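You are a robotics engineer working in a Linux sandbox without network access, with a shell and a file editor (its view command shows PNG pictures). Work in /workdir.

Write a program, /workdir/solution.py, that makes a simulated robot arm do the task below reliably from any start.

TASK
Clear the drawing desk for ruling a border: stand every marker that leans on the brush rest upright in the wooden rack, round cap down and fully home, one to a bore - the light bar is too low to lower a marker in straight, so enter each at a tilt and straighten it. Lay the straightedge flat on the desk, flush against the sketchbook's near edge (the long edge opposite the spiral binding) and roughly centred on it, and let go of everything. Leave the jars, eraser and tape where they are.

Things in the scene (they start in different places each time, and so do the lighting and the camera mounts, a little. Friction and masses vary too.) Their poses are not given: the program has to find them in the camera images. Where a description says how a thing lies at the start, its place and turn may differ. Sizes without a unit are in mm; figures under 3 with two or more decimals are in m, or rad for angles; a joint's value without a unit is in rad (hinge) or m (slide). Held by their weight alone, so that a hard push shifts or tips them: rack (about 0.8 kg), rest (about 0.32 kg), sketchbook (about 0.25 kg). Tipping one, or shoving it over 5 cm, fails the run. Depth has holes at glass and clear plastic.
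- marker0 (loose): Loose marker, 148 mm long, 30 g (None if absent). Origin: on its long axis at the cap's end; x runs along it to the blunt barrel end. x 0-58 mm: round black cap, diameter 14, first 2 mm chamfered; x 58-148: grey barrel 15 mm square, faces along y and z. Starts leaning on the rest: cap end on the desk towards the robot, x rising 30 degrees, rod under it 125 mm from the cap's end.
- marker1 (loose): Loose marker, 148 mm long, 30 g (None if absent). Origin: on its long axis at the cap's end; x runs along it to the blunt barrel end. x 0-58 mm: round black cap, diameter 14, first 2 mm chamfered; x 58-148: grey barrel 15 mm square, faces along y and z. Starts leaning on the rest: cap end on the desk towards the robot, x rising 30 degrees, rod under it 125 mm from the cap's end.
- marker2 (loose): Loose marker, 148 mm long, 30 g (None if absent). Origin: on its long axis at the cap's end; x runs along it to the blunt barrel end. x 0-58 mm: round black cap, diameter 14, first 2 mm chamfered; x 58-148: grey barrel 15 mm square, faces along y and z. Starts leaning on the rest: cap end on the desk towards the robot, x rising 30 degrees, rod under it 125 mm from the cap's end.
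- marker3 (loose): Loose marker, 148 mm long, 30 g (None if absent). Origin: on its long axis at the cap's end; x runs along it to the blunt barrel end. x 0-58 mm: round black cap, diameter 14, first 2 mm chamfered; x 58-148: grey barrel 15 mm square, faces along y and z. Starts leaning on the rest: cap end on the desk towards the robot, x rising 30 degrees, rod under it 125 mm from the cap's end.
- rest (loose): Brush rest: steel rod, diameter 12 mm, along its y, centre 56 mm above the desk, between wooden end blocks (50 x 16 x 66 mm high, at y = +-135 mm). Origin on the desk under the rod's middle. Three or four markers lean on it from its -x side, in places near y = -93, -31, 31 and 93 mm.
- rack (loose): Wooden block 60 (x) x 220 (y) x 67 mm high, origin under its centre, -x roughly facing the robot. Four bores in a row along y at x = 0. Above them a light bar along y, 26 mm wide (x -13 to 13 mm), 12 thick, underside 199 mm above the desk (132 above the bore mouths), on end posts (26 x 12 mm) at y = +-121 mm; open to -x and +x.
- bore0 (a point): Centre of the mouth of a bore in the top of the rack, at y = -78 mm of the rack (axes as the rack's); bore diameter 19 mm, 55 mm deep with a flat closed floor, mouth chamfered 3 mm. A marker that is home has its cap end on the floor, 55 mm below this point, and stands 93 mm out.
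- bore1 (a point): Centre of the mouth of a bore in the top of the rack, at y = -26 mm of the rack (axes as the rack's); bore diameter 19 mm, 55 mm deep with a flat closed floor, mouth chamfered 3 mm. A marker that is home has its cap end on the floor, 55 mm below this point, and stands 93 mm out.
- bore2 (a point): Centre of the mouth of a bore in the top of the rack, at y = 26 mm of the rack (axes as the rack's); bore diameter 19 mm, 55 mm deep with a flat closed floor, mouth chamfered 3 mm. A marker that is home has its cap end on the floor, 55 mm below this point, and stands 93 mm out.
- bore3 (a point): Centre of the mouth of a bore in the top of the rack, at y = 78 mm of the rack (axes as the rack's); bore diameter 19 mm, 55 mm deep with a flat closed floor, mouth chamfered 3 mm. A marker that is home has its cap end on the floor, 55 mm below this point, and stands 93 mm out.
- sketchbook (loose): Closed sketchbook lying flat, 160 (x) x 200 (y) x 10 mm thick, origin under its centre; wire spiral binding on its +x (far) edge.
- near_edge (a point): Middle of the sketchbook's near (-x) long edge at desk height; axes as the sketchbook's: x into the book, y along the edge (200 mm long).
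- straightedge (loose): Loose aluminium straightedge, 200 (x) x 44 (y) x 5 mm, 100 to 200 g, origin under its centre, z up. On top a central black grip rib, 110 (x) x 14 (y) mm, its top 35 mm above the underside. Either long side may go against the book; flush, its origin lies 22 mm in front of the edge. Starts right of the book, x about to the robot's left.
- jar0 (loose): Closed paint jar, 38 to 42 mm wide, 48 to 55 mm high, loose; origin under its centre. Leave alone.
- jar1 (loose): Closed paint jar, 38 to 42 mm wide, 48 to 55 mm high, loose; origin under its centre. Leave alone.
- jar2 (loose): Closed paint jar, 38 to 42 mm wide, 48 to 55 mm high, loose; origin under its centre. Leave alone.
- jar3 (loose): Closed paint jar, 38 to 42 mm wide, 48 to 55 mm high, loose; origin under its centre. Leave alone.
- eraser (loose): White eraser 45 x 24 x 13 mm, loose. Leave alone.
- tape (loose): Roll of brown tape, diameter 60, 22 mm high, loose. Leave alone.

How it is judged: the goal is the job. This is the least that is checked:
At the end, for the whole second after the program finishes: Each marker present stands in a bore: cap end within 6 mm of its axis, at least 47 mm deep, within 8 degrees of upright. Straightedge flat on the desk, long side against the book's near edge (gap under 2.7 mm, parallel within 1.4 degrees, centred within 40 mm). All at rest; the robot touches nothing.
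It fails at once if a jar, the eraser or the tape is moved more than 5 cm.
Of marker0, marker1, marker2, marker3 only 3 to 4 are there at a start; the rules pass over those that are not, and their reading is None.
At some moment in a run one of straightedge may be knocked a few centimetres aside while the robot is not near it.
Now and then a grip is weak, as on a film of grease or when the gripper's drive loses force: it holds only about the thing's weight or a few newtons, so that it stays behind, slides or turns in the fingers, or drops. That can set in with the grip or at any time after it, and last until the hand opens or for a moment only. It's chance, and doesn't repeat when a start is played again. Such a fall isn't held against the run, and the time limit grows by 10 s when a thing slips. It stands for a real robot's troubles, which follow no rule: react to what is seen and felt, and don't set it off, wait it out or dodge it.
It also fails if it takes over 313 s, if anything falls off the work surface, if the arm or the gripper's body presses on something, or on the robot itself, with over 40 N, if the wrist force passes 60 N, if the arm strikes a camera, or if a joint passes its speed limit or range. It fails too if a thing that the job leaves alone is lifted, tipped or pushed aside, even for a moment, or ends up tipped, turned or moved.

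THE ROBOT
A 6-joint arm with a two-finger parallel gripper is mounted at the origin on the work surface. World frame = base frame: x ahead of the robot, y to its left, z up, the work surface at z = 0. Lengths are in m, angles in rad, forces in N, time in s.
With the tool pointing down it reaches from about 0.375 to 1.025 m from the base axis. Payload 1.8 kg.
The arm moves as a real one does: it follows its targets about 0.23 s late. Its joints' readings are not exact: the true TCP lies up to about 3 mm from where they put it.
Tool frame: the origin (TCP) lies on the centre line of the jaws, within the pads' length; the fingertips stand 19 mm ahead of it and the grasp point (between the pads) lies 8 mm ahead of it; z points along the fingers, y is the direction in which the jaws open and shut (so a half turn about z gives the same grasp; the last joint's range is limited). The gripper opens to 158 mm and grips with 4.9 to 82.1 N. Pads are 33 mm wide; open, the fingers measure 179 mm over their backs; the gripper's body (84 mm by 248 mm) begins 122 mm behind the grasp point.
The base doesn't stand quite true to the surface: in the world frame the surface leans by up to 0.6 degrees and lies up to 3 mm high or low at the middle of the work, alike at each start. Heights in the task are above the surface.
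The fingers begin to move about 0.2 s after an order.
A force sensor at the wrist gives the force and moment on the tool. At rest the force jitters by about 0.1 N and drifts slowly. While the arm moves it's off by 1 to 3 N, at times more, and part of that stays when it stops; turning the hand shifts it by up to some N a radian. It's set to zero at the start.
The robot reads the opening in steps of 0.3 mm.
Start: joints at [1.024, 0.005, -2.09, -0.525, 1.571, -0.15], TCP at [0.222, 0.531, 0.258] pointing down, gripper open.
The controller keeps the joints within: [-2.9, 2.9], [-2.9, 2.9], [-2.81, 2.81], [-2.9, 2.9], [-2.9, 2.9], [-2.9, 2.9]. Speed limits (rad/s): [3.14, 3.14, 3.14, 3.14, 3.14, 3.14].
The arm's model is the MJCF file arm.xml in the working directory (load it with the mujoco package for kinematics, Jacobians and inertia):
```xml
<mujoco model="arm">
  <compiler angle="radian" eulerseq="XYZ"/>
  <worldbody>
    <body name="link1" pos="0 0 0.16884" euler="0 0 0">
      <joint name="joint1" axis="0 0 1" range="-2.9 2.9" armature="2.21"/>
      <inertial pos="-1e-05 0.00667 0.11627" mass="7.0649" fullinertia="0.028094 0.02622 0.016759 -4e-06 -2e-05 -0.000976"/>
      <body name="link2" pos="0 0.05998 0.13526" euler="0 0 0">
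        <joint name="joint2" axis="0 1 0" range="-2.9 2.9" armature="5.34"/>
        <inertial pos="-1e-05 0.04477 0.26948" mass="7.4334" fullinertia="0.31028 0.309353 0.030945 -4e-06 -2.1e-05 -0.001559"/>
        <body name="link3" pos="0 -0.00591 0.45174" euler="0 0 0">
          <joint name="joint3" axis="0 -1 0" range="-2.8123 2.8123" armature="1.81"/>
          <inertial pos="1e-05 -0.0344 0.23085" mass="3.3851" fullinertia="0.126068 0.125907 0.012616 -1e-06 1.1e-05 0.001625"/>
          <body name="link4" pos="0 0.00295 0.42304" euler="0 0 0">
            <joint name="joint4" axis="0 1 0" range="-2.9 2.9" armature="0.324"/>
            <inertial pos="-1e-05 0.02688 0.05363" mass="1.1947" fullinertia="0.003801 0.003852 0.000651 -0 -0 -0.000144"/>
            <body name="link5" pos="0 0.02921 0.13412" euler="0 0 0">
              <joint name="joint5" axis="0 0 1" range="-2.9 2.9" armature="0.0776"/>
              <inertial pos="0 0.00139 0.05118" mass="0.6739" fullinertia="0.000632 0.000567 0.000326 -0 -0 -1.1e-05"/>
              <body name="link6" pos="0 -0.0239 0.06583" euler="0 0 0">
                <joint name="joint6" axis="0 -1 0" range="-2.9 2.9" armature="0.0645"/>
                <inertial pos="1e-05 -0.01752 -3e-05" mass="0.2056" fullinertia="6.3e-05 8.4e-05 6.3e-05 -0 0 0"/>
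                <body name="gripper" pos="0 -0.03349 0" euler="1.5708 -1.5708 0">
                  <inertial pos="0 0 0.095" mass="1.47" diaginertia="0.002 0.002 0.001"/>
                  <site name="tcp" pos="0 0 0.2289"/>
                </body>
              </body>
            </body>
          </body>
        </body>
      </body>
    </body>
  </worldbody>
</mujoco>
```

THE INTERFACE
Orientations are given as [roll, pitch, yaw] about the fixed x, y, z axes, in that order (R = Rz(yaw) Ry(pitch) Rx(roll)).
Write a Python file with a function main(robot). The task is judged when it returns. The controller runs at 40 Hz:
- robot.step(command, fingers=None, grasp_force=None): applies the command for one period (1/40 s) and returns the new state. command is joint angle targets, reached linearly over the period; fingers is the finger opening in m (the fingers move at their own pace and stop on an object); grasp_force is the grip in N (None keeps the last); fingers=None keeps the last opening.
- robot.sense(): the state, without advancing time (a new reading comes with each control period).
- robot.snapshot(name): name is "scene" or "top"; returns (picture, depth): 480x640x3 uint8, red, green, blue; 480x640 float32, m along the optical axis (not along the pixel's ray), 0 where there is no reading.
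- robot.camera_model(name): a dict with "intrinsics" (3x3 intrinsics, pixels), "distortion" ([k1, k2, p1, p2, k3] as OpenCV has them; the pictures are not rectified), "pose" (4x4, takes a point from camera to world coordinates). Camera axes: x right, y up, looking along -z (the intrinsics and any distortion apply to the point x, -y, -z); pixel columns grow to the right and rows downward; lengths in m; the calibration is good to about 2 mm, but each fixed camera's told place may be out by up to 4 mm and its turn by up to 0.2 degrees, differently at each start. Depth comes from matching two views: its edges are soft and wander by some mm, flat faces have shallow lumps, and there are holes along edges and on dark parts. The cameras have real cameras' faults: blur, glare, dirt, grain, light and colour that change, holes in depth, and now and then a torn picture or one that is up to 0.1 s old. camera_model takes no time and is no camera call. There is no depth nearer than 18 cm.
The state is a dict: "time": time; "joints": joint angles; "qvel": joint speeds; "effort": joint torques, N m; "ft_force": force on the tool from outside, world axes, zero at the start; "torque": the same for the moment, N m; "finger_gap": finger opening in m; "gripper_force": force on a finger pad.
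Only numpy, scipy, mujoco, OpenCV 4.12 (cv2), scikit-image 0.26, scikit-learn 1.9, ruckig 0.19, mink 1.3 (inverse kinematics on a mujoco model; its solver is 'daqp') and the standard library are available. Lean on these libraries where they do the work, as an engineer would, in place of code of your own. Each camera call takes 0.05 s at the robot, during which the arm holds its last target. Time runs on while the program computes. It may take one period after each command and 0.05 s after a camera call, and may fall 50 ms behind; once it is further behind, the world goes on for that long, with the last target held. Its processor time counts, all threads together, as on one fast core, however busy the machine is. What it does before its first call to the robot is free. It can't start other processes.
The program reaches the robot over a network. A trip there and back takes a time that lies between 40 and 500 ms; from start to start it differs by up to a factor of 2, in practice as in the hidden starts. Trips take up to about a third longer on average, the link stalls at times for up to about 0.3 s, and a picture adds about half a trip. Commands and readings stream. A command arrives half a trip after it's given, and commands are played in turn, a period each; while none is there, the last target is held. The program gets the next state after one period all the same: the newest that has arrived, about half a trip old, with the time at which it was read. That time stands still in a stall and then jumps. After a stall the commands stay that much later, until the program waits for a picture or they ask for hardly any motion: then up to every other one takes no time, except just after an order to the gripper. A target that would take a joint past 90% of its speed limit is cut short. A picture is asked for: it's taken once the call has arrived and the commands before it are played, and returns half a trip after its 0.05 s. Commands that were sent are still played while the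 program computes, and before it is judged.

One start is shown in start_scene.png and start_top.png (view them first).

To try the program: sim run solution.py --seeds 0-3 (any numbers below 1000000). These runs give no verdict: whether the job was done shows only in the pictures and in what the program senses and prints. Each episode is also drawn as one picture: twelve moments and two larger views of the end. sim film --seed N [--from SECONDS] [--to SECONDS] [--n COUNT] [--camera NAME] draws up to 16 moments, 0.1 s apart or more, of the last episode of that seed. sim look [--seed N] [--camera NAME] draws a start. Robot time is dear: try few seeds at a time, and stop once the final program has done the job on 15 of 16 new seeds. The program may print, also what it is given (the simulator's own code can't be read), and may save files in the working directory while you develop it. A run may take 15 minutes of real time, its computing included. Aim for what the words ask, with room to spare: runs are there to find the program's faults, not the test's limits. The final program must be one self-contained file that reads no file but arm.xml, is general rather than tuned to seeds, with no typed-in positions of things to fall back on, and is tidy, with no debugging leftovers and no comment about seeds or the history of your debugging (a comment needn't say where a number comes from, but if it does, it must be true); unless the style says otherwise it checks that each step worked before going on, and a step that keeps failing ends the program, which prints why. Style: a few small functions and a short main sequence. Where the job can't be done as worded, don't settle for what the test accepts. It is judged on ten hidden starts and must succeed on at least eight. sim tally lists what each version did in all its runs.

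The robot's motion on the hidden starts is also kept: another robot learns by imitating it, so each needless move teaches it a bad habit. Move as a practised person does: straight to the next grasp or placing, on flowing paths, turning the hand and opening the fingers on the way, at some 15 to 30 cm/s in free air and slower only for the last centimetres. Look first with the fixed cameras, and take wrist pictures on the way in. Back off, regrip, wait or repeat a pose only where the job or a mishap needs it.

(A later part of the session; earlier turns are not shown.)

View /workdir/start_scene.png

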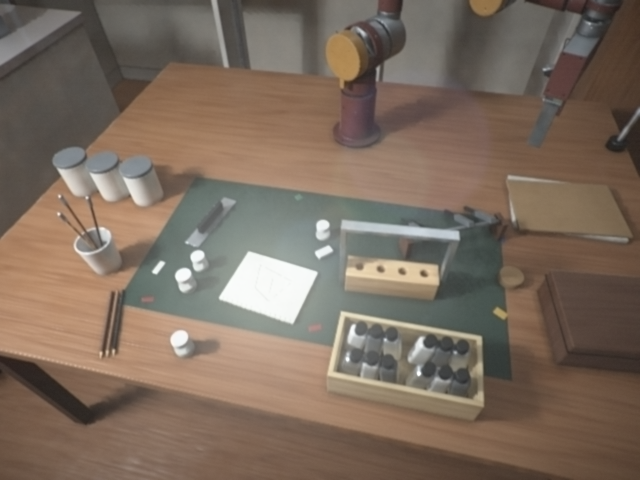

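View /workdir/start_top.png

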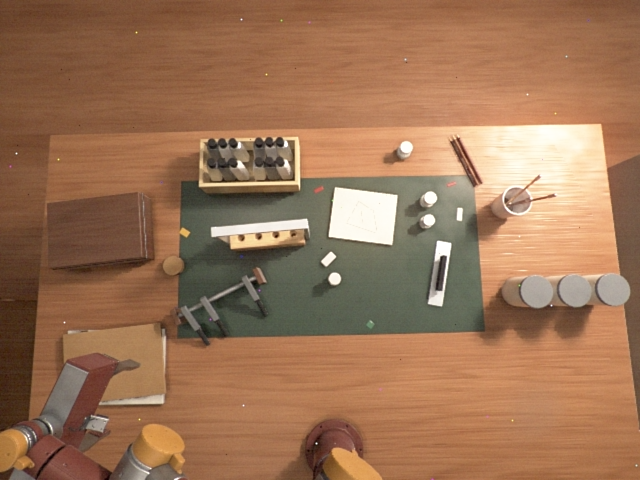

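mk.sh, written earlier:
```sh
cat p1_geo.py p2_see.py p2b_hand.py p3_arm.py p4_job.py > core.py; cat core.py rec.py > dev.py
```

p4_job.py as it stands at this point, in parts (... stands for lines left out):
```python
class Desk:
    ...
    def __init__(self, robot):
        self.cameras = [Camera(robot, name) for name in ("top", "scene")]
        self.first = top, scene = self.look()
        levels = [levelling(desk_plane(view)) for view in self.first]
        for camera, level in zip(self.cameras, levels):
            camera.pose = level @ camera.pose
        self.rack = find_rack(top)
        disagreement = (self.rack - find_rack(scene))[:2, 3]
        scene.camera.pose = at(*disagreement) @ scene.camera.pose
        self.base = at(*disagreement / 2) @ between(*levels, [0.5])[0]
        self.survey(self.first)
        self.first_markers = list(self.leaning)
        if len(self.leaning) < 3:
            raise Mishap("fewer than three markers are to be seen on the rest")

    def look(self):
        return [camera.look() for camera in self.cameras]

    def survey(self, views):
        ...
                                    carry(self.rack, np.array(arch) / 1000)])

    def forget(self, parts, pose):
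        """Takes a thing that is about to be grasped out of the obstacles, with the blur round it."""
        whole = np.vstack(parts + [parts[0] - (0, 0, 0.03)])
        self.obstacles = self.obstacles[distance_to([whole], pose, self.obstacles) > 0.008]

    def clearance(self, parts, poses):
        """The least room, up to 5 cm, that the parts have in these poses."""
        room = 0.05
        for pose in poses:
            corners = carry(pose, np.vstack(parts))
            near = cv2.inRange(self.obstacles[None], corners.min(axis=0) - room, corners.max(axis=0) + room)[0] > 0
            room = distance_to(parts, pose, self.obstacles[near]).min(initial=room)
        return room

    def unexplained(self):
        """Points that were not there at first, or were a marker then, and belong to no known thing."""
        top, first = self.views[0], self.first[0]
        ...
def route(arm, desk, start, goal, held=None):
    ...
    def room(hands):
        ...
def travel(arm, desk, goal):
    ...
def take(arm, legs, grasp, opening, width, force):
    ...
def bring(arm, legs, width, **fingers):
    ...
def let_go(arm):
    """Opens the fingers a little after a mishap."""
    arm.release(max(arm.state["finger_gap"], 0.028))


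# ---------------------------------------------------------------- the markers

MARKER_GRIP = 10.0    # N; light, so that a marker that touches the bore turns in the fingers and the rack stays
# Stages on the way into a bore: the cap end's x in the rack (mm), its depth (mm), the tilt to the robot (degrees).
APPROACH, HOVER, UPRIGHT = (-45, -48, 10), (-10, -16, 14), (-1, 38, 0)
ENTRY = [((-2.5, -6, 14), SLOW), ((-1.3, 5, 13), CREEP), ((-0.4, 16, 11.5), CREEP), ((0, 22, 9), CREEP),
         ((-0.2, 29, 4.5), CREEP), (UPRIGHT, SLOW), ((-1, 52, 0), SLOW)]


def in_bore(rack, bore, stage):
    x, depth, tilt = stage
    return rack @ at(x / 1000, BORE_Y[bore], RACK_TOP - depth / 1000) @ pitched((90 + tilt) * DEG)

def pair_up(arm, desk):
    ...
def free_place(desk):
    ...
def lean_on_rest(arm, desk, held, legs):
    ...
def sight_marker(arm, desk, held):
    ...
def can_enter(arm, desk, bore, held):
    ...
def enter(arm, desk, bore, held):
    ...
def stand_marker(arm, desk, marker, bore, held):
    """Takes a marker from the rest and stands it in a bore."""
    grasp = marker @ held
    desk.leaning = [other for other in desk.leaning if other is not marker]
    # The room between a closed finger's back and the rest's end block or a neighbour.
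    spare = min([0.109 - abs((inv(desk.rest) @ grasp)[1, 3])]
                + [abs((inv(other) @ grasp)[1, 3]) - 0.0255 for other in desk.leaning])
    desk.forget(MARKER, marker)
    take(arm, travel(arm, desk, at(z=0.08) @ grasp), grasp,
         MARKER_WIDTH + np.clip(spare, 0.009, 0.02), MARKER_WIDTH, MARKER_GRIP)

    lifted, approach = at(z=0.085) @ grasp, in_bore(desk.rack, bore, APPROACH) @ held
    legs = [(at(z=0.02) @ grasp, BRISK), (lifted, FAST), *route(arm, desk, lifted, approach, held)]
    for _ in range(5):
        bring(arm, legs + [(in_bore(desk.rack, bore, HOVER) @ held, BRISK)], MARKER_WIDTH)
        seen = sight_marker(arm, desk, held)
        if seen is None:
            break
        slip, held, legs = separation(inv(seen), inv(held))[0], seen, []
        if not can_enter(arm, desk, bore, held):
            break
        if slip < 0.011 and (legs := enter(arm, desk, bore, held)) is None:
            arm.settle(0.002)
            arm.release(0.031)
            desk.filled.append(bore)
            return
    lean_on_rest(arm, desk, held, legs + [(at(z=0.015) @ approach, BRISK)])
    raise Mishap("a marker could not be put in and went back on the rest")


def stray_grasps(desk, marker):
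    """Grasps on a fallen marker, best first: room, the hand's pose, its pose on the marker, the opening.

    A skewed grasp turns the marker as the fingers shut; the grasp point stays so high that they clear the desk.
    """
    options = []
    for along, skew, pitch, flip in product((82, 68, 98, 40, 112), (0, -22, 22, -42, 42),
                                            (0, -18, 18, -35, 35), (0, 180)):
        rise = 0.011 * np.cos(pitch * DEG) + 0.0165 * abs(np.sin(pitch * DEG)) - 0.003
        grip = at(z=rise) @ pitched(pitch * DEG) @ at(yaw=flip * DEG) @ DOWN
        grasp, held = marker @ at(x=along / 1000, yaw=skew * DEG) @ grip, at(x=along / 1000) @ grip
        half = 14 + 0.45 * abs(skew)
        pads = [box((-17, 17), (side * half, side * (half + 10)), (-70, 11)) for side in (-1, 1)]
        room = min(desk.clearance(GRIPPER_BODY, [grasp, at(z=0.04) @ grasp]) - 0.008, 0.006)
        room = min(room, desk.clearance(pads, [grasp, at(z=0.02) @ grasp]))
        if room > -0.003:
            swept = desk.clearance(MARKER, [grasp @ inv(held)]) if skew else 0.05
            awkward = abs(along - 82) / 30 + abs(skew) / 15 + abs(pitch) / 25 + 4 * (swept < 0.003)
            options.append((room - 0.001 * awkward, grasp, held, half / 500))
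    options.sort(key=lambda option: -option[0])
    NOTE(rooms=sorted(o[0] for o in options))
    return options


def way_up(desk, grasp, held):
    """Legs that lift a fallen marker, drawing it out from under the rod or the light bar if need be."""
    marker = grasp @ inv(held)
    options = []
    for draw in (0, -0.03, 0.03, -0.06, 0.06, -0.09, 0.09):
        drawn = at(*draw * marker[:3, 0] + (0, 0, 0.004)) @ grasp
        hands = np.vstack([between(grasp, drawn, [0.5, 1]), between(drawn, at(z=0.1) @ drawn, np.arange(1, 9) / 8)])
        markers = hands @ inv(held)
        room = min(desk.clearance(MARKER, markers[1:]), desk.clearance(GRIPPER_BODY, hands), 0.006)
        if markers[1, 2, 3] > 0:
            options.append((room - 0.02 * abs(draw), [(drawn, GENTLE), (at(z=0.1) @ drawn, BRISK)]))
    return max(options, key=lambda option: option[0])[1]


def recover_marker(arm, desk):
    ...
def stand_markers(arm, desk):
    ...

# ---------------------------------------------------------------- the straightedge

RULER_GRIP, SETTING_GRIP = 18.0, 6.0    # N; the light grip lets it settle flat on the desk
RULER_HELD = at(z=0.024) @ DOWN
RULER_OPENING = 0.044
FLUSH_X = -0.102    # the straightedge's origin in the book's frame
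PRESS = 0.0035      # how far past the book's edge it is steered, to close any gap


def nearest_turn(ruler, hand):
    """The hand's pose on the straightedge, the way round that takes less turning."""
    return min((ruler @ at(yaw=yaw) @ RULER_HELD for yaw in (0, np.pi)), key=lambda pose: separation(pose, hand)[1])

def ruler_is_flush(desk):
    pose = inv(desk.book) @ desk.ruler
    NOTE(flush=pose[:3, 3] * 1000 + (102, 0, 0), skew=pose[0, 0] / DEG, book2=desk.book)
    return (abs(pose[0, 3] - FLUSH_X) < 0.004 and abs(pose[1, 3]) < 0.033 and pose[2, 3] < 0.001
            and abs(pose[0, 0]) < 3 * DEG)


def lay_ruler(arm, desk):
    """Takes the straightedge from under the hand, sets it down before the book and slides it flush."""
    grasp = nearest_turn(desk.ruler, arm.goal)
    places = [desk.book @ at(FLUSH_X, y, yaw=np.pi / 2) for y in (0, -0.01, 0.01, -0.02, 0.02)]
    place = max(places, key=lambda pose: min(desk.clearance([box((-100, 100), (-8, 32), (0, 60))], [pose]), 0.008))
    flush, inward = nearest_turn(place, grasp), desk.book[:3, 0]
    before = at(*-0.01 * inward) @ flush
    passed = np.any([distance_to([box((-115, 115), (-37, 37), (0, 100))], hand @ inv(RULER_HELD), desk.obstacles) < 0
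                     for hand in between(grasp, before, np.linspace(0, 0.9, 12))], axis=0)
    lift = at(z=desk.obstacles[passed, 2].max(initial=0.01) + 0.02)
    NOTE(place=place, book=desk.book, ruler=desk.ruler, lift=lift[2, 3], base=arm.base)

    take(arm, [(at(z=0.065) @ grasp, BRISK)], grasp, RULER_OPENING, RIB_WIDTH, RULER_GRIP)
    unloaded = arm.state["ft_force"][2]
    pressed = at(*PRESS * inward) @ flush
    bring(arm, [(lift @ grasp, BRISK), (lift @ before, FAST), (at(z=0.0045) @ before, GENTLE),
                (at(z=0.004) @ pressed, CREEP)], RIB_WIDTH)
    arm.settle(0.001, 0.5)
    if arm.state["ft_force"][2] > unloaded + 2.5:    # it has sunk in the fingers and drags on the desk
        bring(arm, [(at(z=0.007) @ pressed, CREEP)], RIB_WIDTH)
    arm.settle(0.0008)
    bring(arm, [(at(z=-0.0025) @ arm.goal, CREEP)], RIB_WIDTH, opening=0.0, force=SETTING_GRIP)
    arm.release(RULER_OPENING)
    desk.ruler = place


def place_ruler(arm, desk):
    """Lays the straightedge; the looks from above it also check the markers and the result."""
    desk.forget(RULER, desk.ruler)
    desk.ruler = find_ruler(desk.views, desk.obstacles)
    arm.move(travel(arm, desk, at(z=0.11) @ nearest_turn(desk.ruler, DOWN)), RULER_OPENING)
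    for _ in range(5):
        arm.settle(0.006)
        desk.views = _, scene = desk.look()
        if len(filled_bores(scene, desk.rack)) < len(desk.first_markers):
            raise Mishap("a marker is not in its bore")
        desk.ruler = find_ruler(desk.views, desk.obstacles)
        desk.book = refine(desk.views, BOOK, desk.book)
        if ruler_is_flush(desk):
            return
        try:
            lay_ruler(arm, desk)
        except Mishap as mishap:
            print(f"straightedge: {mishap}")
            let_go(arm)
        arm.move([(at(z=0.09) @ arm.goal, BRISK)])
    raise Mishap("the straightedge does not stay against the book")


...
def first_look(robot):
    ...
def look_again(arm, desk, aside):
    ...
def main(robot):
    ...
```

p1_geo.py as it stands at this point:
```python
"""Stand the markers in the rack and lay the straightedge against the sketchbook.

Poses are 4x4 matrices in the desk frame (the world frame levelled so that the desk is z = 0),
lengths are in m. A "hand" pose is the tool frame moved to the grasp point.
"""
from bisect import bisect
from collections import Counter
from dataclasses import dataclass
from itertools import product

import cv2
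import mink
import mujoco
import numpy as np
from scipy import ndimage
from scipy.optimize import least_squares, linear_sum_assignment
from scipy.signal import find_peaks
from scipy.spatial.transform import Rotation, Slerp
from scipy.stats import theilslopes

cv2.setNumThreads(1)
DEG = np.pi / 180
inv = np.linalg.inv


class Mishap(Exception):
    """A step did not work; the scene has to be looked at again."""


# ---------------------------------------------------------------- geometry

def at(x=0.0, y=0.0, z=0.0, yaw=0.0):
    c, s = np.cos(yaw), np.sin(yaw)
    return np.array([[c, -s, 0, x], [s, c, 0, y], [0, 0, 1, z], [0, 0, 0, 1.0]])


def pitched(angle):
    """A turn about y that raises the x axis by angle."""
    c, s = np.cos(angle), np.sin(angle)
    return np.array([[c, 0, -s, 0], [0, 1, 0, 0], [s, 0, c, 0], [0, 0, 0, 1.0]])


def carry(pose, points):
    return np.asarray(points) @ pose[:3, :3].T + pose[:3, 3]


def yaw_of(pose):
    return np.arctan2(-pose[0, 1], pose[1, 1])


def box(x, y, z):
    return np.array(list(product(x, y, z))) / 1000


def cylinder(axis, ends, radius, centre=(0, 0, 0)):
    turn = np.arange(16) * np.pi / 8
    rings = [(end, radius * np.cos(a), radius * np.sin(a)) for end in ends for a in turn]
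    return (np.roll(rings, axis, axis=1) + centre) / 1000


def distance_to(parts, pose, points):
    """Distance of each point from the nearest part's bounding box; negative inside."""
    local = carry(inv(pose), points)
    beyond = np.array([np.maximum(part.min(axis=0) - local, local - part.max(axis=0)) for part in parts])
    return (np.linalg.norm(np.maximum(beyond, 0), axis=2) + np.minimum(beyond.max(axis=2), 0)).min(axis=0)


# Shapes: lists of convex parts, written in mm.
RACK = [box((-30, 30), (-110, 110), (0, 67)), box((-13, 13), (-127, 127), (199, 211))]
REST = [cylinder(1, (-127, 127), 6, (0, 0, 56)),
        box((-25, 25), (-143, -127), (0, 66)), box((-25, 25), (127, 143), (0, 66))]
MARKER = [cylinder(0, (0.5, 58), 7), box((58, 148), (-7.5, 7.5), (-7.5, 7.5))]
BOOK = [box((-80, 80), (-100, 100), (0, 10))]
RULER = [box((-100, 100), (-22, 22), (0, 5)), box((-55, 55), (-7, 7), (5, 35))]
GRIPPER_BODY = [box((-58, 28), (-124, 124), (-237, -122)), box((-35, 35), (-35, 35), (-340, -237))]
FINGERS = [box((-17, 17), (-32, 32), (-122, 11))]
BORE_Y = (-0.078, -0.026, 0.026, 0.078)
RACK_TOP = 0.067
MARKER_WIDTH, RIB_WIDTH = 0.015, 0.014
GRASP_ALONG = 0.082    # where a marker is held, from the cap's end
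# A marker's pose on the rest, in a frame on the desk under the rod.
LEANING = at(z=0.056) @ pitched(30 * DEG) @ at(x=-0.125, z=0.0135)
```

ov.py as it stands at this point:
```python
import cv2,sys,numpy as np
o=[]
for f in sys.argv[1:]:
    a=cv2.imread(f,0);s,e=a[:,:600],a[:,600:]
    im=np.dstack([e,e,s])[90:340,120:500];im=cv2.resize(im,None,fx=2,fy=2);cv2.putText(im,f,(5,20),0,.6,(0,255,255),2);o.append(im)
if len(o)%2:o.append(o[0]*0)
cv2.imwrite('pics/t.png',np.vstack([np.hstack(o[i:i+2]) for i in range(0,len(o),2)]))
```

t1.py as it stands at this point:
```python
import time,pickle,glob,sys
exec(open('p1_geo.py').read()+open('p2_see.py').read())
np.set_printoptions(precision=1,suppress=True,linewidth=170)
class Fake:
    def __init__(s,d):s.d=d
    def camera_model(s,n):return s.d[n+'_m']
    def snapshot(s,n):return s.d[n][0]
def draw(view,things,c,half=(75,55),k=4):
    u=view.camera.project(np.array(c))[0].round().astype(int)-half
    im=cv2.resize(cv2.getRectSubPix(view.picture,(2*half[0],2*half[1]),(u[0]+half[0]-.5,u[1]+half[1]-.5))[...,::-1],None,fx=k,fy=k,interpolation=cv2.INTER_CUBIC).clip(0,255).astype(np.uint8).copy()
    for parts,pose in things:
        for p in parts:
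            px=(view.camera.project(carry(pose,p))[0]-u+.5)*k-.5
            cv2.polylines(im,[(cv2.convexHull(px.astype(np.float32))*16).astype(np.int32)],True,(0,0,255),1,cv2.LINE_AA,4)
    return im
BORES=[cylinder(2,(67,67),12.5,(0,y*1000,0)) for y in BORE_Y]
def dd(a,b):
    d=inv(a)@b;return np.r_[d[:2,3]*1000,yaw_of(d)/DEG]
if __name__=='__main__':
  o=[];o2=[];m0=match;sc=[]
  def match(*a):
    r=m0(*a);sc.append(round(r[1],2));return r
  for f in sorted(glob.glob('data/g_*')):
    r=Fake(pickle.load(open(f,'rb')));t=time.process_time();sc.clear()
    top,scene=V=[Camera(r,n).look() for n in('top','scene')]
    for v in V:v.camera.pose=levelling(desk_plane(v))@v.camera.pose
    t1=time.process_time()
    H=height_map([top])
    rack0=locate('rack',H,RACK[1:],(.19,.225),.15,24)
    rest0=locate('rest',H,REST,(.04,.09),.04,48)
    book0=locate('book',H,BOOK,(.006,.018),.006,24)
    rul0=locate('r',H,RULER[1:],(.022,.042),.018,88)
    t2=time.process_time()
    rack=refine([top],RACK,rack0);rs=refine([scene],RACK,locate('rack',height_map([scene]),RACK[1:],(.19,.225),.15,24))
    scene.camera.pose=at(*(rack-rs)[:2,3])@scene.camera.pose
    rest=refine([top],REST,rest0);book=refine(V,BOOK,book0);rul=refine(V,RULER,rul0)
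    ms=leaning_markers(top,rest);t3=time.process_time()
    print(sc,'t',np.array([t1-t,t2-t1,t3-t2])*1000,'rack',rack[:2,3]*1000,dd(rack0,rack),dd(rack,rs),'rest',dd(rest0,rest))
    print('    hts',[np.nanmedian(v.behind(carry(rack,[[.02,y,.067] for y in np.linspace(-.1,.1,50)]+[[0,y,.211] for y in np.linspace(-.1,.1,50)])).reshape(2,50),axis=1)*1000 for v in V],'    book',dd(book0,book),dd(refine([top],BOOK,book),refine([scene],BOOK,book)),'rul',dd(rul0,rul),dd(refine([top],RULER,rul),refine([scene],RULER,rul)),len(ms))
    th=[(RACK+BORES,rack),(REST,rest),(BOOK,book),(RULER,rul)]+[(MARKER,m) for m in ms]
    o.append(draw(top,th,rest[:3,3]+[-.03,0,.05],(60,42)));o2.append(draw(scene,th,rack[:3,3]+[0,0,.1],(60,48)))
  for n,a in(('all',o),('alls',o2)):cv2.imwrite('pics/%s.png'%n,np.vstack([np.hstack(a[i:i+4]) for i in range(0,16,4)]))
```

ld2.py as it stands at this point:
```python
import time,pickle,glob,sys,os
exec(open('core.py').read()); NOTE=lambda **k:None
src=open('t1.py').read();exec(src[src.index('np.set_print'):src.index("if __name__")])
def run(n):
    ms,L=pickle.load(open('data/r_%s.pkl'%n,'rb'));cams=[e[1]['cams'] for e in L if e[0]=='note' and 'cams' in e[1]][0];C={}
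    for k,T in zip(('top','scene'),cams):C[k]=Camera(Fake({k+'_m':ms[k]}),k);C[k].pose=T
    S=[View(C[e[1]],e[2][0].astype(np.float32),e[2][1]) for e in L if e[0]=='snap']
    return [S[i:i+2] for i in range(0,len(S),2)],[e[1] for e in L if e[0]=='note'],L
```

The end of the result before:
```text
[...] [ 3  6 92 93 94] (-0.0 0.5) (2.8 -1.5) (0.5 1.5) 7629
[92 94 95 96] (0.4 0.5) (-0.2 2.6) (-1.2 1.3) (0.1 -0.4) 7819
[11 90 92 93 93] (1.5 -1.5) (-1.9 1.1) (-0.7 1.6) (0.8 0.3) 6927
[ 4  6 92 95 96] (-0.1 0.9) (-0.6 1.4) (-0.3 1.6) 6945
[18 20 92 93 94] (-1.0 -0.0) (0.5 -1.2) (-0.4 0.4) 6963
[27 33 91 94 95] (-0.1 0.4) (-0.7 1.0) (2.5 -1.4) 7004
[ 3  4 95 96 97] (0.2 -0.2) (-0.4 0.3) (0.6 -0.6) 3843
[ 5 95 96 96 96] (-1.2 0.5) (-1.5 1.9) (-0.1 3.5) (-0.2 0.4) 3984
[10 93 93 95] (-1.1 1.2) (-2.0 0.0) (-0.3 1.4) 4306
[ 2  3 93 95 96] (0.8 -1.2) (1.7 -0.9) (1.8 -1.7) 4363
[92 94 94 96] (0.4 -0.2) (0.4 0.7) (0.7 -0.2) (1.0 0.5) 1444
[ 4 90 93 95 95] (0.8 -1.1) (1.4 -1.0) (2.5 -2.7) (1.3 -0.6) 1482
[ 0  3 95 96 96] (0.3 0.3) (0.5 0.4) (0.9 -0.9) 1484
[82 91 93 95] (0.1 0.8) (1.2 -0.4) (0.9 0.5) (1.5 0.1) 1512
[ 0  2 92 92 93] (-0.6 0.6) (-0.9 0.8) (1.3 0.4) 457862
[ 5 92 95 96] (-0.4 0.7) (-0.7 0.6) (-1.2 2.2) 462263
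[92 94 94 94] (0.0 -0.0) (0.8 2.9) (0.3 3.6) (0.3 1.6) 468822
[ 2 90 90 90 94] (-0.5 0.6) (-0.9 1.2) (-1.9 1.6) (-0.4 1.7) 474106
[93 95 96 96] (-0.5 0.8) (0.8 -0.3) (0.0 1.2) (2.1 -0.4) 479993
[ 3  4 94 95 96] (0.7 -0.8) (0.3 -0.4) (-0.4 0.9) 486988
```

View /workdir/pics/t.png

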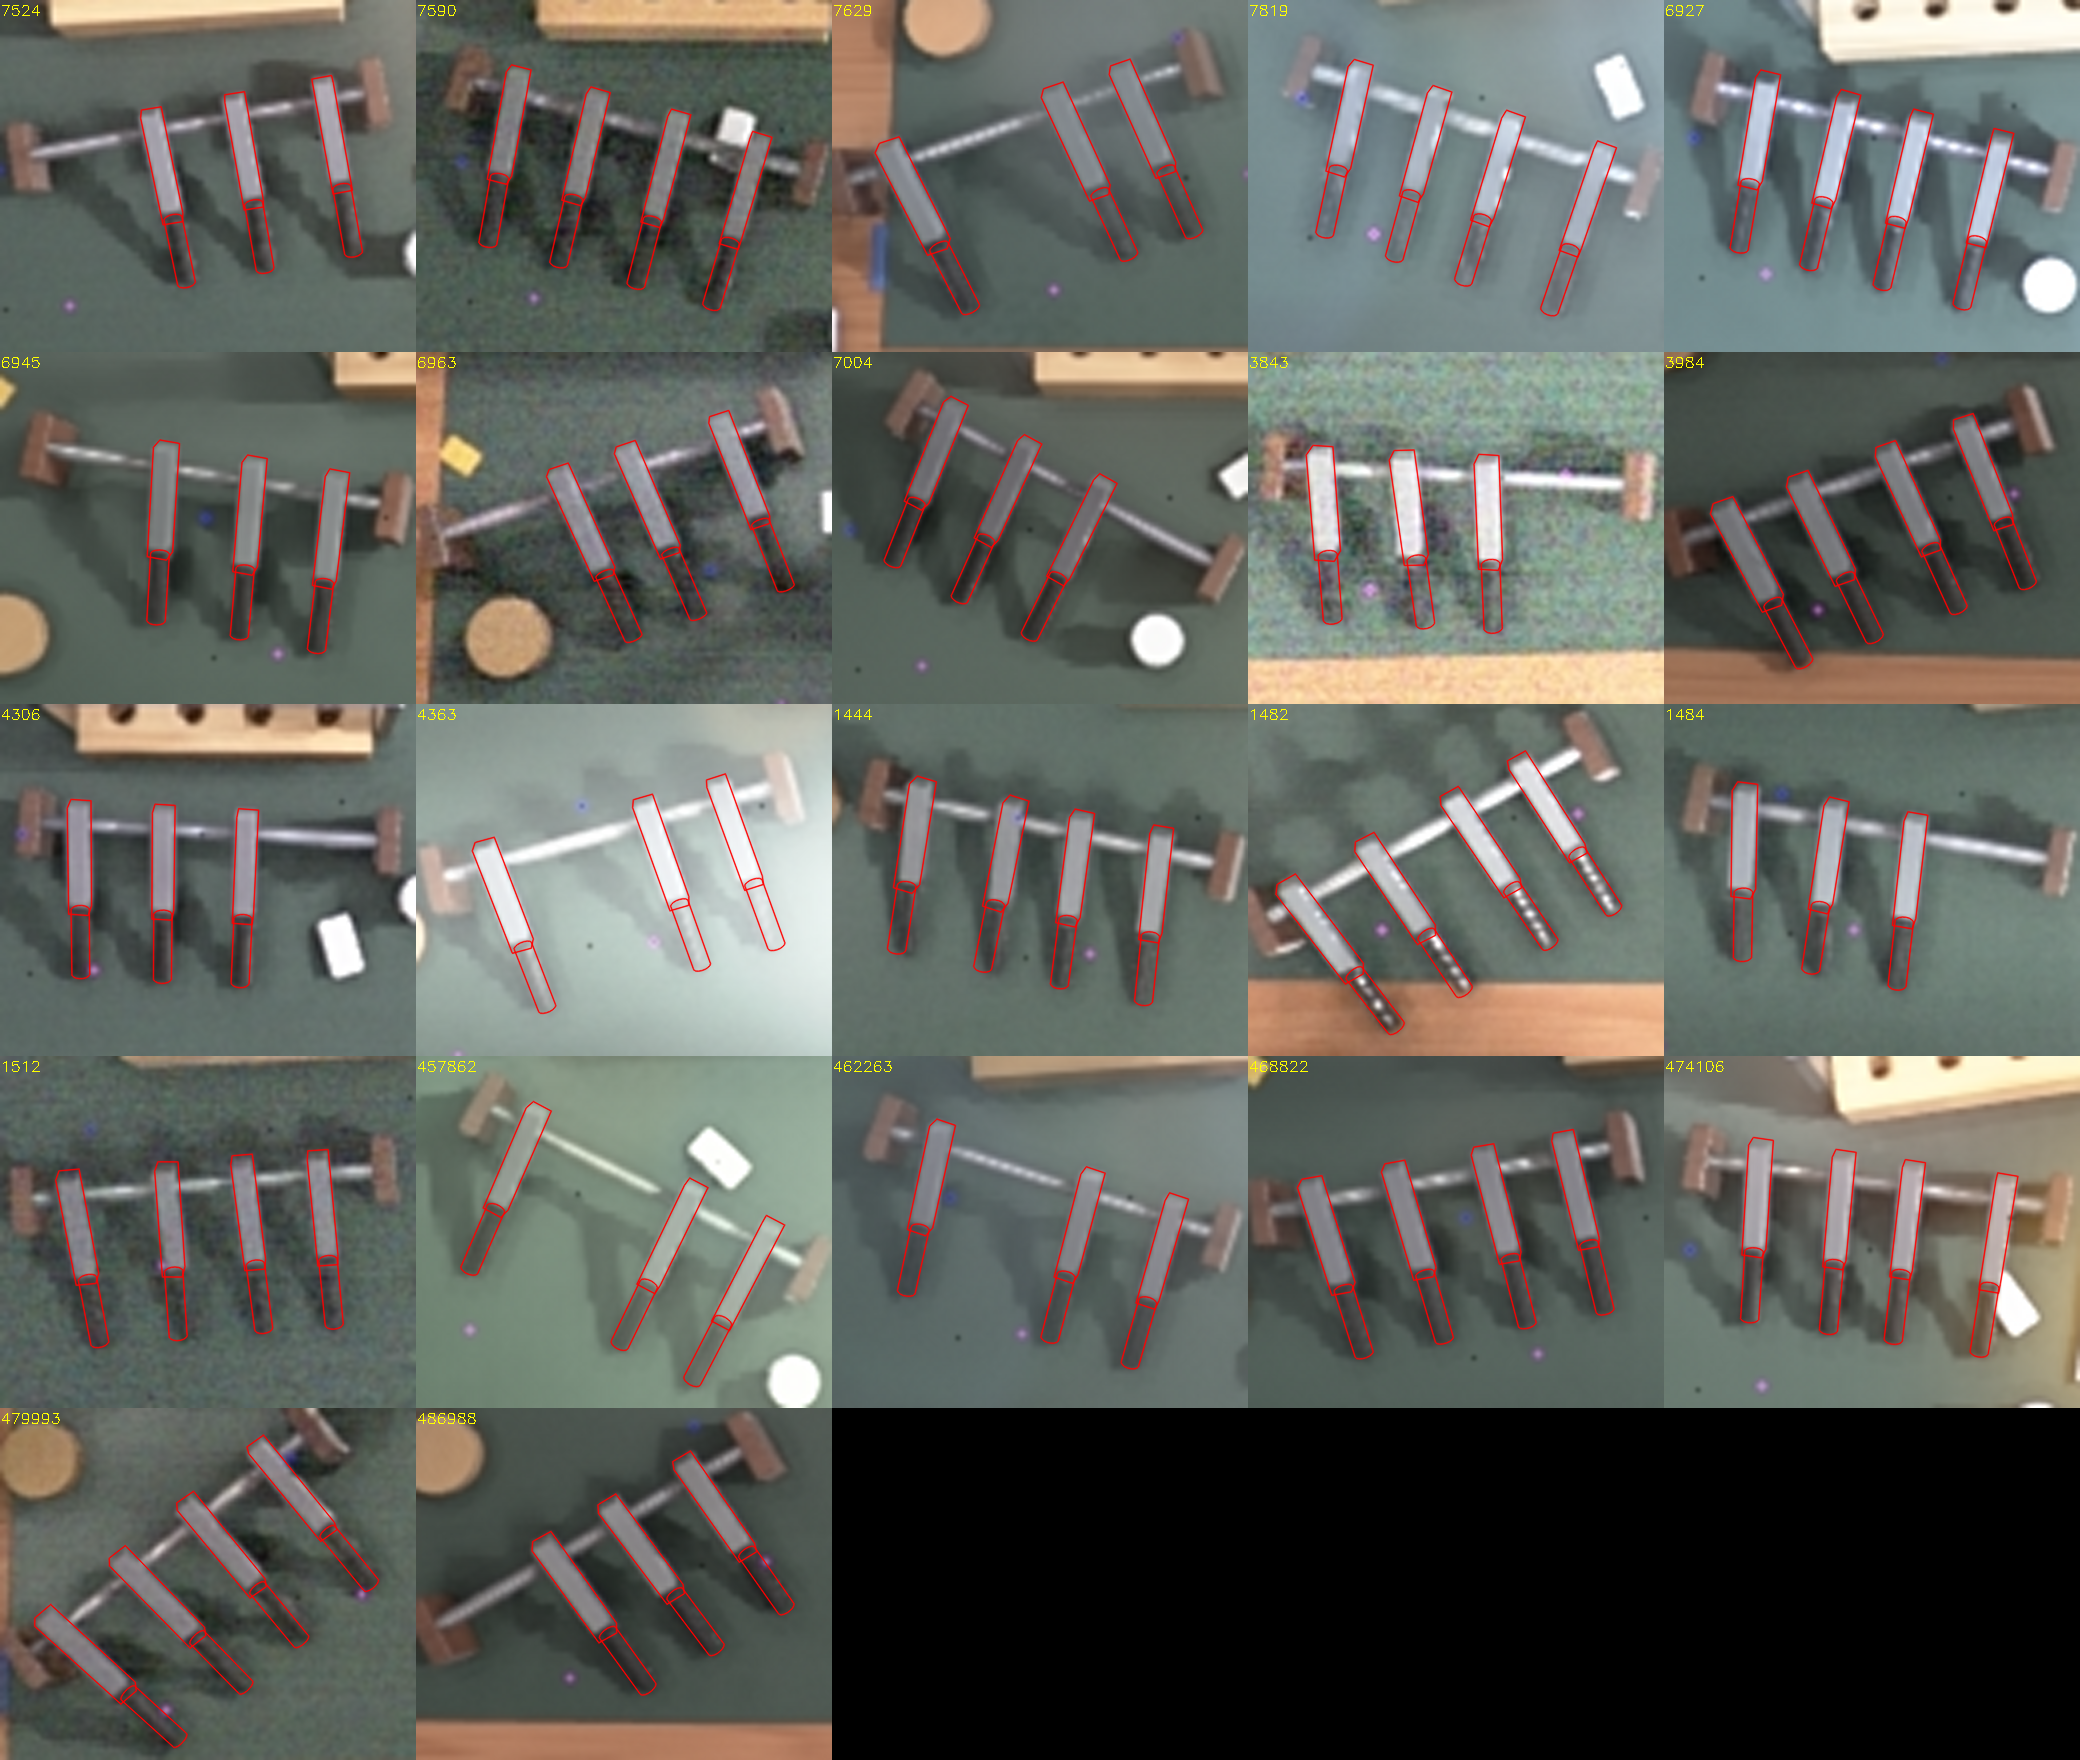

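```bash
cd /workdir; python - <<'E'
def sub(f,a,b):
    s=open(f).read();assert s.count(a)==1,(f,a,s.count(a));open(f,'w').write(s.replace(a,b))
f='p4_job.py'
sub(f,'''            raise Mishap("fewer than three markers are to be seen on the rest")
''','''            raise Mishap("fewer than three markers are to be seen on the rest")
        known = [(RACK, self.rack), (REST, self.rest), (BOOK, self.book), (RULER, self.ruler)]
        known += [(MARKER, marker @ pitched(-30 * DEG)) for marker in self.leaning]
        apart = [footprint_distance(parts, *carry(inv(pose), self.obstacles).T[:2]) > 0.008 for parts, pose in known]
        self.clutter = self.obstacles[np.all(apart, axis=0)]    # what has to be left alone
''')
sub(f,'''    def clearance(self, parts, poses):
        """The least room, up to 5 cm, that the parts have in these poses."""
        room = 0.05
        for pose in poses:
            corners = carry(pose, np.vstack(parts))
            near = cv2.inRange(self.obstacles[None], corners.min(axis=0) - room, corners.max(axis=0) + room)[0] > 0
            room = distance_to(parts, pose, self.obstacles[near]).min(initial=room)
        return room
''','''    def clearance(self, parts, poses):
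        return room_among(self.obstacles, parts, poses)

    def spares(self, parts, poses):
        """Whether the parts in these poses keep off what has to be left alone."""
        return room_among(self.clutter, parts, poses) > 0.005
''')
sub('p1_geo.py','''def yaw_of(pose):
    return np.arctan2(-pose[0, 1], pose[1, 1])


''','')
sub('p1_geo.py','''# Shapes: lists of convex parts, written in mm.
''','''def room_among(points, parts, poses):
    """The least room, up to 5 cm, that the parts have among the points in these poses."""
    room = 0.05
    for pose in poses:
        corners = carry(pose, np.vstack(parts))
        near = cv2.inRange(points[None], corners.min(axis=0) - room, corners.max(axis=0) + room)[0] > 0
        room = distance_to(parts, pose, points[near]).min(initial=room)
    return room


# ---------------------------------------------------------------- shapes: lists of convex parts, written in mm

''')
sub(f,'''    # The room between a closed finger's back and the rest's end block or a neighbour.
    spare = min([0.109 - abs((inv(desk.rest) @ grasp)[1, 3])]
''','''    # The room between a closed finger's back and the rest's end block, a jar or a neighbour.
    spare = min([0.109 - abs((inv(desk.rest) @ grasp)[1, 3]), 0.01 + room_among(desk.clutter, FINGERS, [grasp])]
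''')
sub(f,'''        if room > -0.003:
            swept = desk.clearance(MARKER, [grasp @ inv(held)]) if skew else 0.05
''','''        turned = between(marker, grasp @ inv(held), [0.3, 0.65, 1]) if skew else []
        if room > -0.003 and desk.spares(pads, [grasp]) and desk.spares(LYING_MARKER, turned):
            swept = desk.clearance(MARKER, turned)
''')
sub(f,'''        if markers[1, 2, 3] > 0:
''','''        if draw == 0 or markers[1, 2, 3] > 0 and desk.spares(LYING_MARKER, markers[:2]):
''')
sub(f,'''MARKER_GRIP = 10.0 ''','''LYING_MARKER = [box((0, 148), (-7.5, 7.5), (-7.5, 50))]    # drawn up to the tops of things that it could push
MARKER_GRIP = 10.0 ''')
sub(f,'''ENTRY = [((-2.5, -6, 14), SLOW), ((-1.3, 5, 13), CREEP), ((-0.4, 16, 11.5), CREEP), ((0, 22, 9), CREEP),
         ((-0.2, 29, 4.5), CREEP), (UPRIGHT, SLOW), ((-1, 52, 0), SLOW)]''','''ENTRY = [((-2.1, -6, 14), SLOW), ((-0.9, 5, 13), CREEP), ((0, 16, 11.5), CREEP), ((0.4, 22, 9), CREEP),
         ((0.2, 29, 4.5), CREEP), (UPRIGHT, SLOW), ((-0.6, 52, 0), SLOW)]''')
sub(f,'(-1, 38, 0)\n','(-0.6, 38, 0)\n')
s=open(f).read()
i=s.index('def lay_ruler');j=s.index('def place_ruler')
s=s[:i]+'''def way_to_book(desk):
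    """The places (x, y in the book's frame) that the straightedge is slid through, from its landing to flush.

    If something stands in the way, it lands further along the edge, and ends off centre or pushes the book further.
    """
    def cost(way):
        (_, y), *_, (x, _) = way
        poses = [desk.book @ at(*place, yaw=np.pi / 2) for place in way]
        room = min(room_among(desk.clutter, [box((-100, 100), (-22, 22), (0, 60))], poses), 0.011)
        room = min(room, room_among(desk.clutter, [box((70, 84), (-100, 100), (0, 60))], [desk.book @ at(x - FLUSH_X)]))
        return abs(y) + 4 * (x - FLUSH_X) - 30 * room

    ways = []
    for y, push in product(np.arange(-0.07, 0.071, 0.01), (0, 0.005, 0.01, 0.016)):
        x, centred = FLUSH_X + push, np.clip(y, -0.02, 0.02)
        ways.append([(FLUSH_X - STAND_OFF, y), (x, y), (x, centred), (x + PRESS, centred)])
    return min(ways, key=cost)


def lay_ruler(arm, desk):
    """Takes the straightedge from under the hand, slides it against the book just above the desk and sets it down."""
    grasp = nearest_turn(desk.ruler, arm.goal)
    way = way_to_book(desk)
    landing = nearest_turn(desk.book @ at(*way[0], yaw=np.pi / 2), grasp)
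    slide = [at(*desk.book[:2, :2] @ np.subtract(place, way[0]), 0.004) @ landing for place in way]
    passed = np.any([distance_to([box((-115, 115), (-37, 37), (0, 100))], hand @ inv(RULER_HELD), desk.obstacles) < 0
                     for hand in between(grasp, landing, np.linspace(0, 1, 13))], axis=0)
    lift = at(z=desk.obstacles[passed, 2].max(initial=0.01) + 0.02)
    NOTE(place=slide[-1] @ inv(RULER_HELD), way=way, book=desk.book, ruler=desk.ruler, lift=lift[2, 3], base=arm.base)

    take(arm, [(at(z=0.065) @ grasp, BRISK)], grasp, RULER_OPENING, RIB_WIDTH, RULER_GRIP)
    unloaded = arm.state["ft_force"][2]
    bring(arm, [(lift @ grasp, BRISK), (lift @ landing, FAST), *zip(slide, (GENTLE, CREEP, SLOW, CREEP))], RIB_WIDTH)
    arm.settle(0.001, 0.5)
    if arm.state["ft_force"][2] > unloaded + 2.5:    # it has sunk in the fingers and drags on the desk
        bring(arm, [(at(z=0.003) @ slide[-1], CREEP)], RIB_WIDTH)
    arm.settle(0.0008)
    bring(arm, [(at(z=-0.0025) @ arm.goal, CREEP)], RIB_WIDTH, opening=0.0, force=SETTING_GRIP)
    arm.release(RULER_OPENING)


'''+s[j:]
s=s.replace('''PRESS = 0.0035      # how far''','''STAND_OFF = 0.01    # how far in front of the book it comes down
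PRESS = 0.0035      # how far''')
open(f,'w').write(s)
E
grep -n "desk.ruler\|self.ruler" p4_job.py
sed -i 's/^np.set_printoptions(precision=1/yaw_of=lambda p:np.arctan2(-p[0,1],p[1,1])\n&/' t1.py; sed -i "s/src.index('np.set_print')/src.index('yaw_of=')/" ld2.py
sh mk.sh
cat > a22.py <<'E'
exec(open('starts.py').read())
o=[]
for n,r in starts():
    d=Desk(r);top=d.views[0];t=time.process_time();w=way_to_book(d);t=time.process_time()-t
    print(n,len(d.clutter),'%.3f'%t,(np.array(w)-(FLUSH_X,0)).ravel()*1000, round(1000*room_among(d.clutter,[box((-100,100),(-22,22),(0,60))],[d.book@at(*p,yaw=np.pi/2) for p in w]),1), 'behind',round(1000*room_among(d.clutter,[box((70,84),(-100,100),(0,60))],[d.book]),1), 'fingers',[round(1000*room_among(d.clutter,FINGERS,[m@at(x=.082)@pitched(-48*DEG)@DOWN])) for m in d.leaning])
    im=top.picture[...,::-1].astype(np.uint8).copy()
    for u,v in top.camera.project(d.clutter)[0].round().astype(int):cv2.circle(im,(u,v),0,(0,0,255),-1)
    o.append(im[110:350,110:520])
o+=[o[0]*0]*(-len(o)%5)
cv2.imwrite('pics/t.png',np.vstack([np.hstack(o[i:i+5]) for i in range(0,len(o),5)]))
E
python a22.py
```

View /workdir/pics/t.png

```text
21:        known = [(RACK, self.rack), (REST, self.rest), (BOOK, self.book), (RULER, self.ruler)]
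37:        self.ruler = find_ruler([top], points[points[:, 2] > 0.06])
70:        known = [(RACK + standing, self.rack), (REST, self.rest), (BOOK, self.book), (RULER, self.ruler)]
330:    pose = inv(desk.book) @ desk.ruler
357:    grasp = nearest_turn(desk.ruler, arm.goal)
364:    NOTE(place=slide[-1] @ inv(RULER_HELD), way=way, book=desk.book, ruler=desk.ruler, lift=lift[2, 3], base=arm.base)
379:    desk.forget(RULER, desk.ruler)
380:    desk.ruler = find_ruler(desk.views, desk.obstacles)
381:    arm.move(travel(arm, desk, at(z=0.11) @ nearest_turn(desk.ruler, DOWN)), RULER_OPENING)
387:        desk.ruler = find_ruler(desk.views, desk.obstacles)
7524 5799 0.048 [-10.  -40.    0.  -40.    0.  -20.    3.5 -20. ] 10.6 behind 34.6 fingers [48, 48, 50]
7590 5905 0.049 [-10.  -10.    0.  -10.    0.  -10.    3.5 -10. ] 14.2 behind 30.2 fingers [46, 47, 45, 11]
7629 5917 0.047 [-10.    0.    0.    0.    0.    0.    3.5   0. ] 50.0 behind 41.7 fingers [43, 27, 30]
7819 5652 0.048 [-10.    0.    0.    0.    0.    0.    3.5   0. ] 50.0 behind 30.0 fingers [50, 44, 5, 8]
6927 5874 0.048 [-10.    0.    0.    0.    0.    0.    3.5   0. ] 50.0 behind 27.3 fingers [20, 25, 22, 6]
6945 5814 0.047 [-10.    0.    0.    0.    0.    0.    3.5   0. ] 50.0 behind 50.0 fingers [19, 24, 7]
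6963 5859 0.047 [-10.    0.    0.    0.    0.    0.    3.5   0. ] 50.0 behind 34.5 fingers [18, 37, 8]
7004 5814 0.047 [-10.    0.    0.    0.    0.    0.    3.5   0. ] 50.0 behind 50.0 fingers [10, 9, 17]
3843 5780 0.048 [-10.    0.    0.    0.    0.    0.    3.5   0. ] 50.0 behind 38.6 fingers [50, 38, 21]
3984 5901 0.048 [-10.    0.    0.    0.    0.    0.    3.5   0. ] 50.0 behind 49.6 fingers [9, 5, 19, 20]
4306 5868 0.048 [-10.    0.    0.    0.    0.    0.    3.5   0. ] 22.8 behind 37.2 fingers [44, 4, 3]
4363 5757 0.046 [-10.    0.    0.    0.    0.    0.    3.5   0. ] 50.0 behind 50.0 fingers [19, 12, 9]
1444 5824 0.056 [-10.    0.    0.    0.    0.    0.    3.5   0. ] 50.0 behind 31.5 fingers [28, 17, 17, 6]
1482 5956 0.049 [-10.  -40.    5.  -40.    5.  -20.    8.5 -20. ] 12.4 behind 45.9 fingers [26, 7, 12, 17]
1484 5725 0.047 [-10.    0.    0.    0.    0.    0.    3.5   0. ] 50.0 behind 28.9 fingers [24, 13, 20]
1512 5871 0.048 [-10.    0.    0.    0.    0.    0.    3.5   0. ] 50.0 behind 6.6 fingers [15, 17, 44, 36]
457862 5981 0.048 [-10.    0.    0.    0.    0.    0.    3.5   0. ] 30.2 behind 50.0 fingers [19, 23, 50]
462263 5823 0.048 [-10.    0.    0.    0.    0.    0.    3.5   0. ] 50.0 behind 24.2 fingers [14, 22, 4]
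468822 5886 0.046 [-10.    0.    0.    0.    0.    0.    3.5   0. ] 50.0 behind 50.0 fingers [49, 19, 25, 14]
474106 5776 0.048 [-10.  -10.    0.  -10.    0.  -10.    3.5 -10. ] 18.5 behind 50.0 fingers [24, 19, 19, 50]
479993 5885 0.048 [-10.    0.    0.    0.    0.    0.    3.5   0. ] 50.0 behind 32.6 fingers [49, 28, 7, 19]
486988 5926 0.047 [-10.    0.    0.    0.    0.    0.    3.5   0. ] 50.0 behind 50.0 fingers [11, 21, 27]
```

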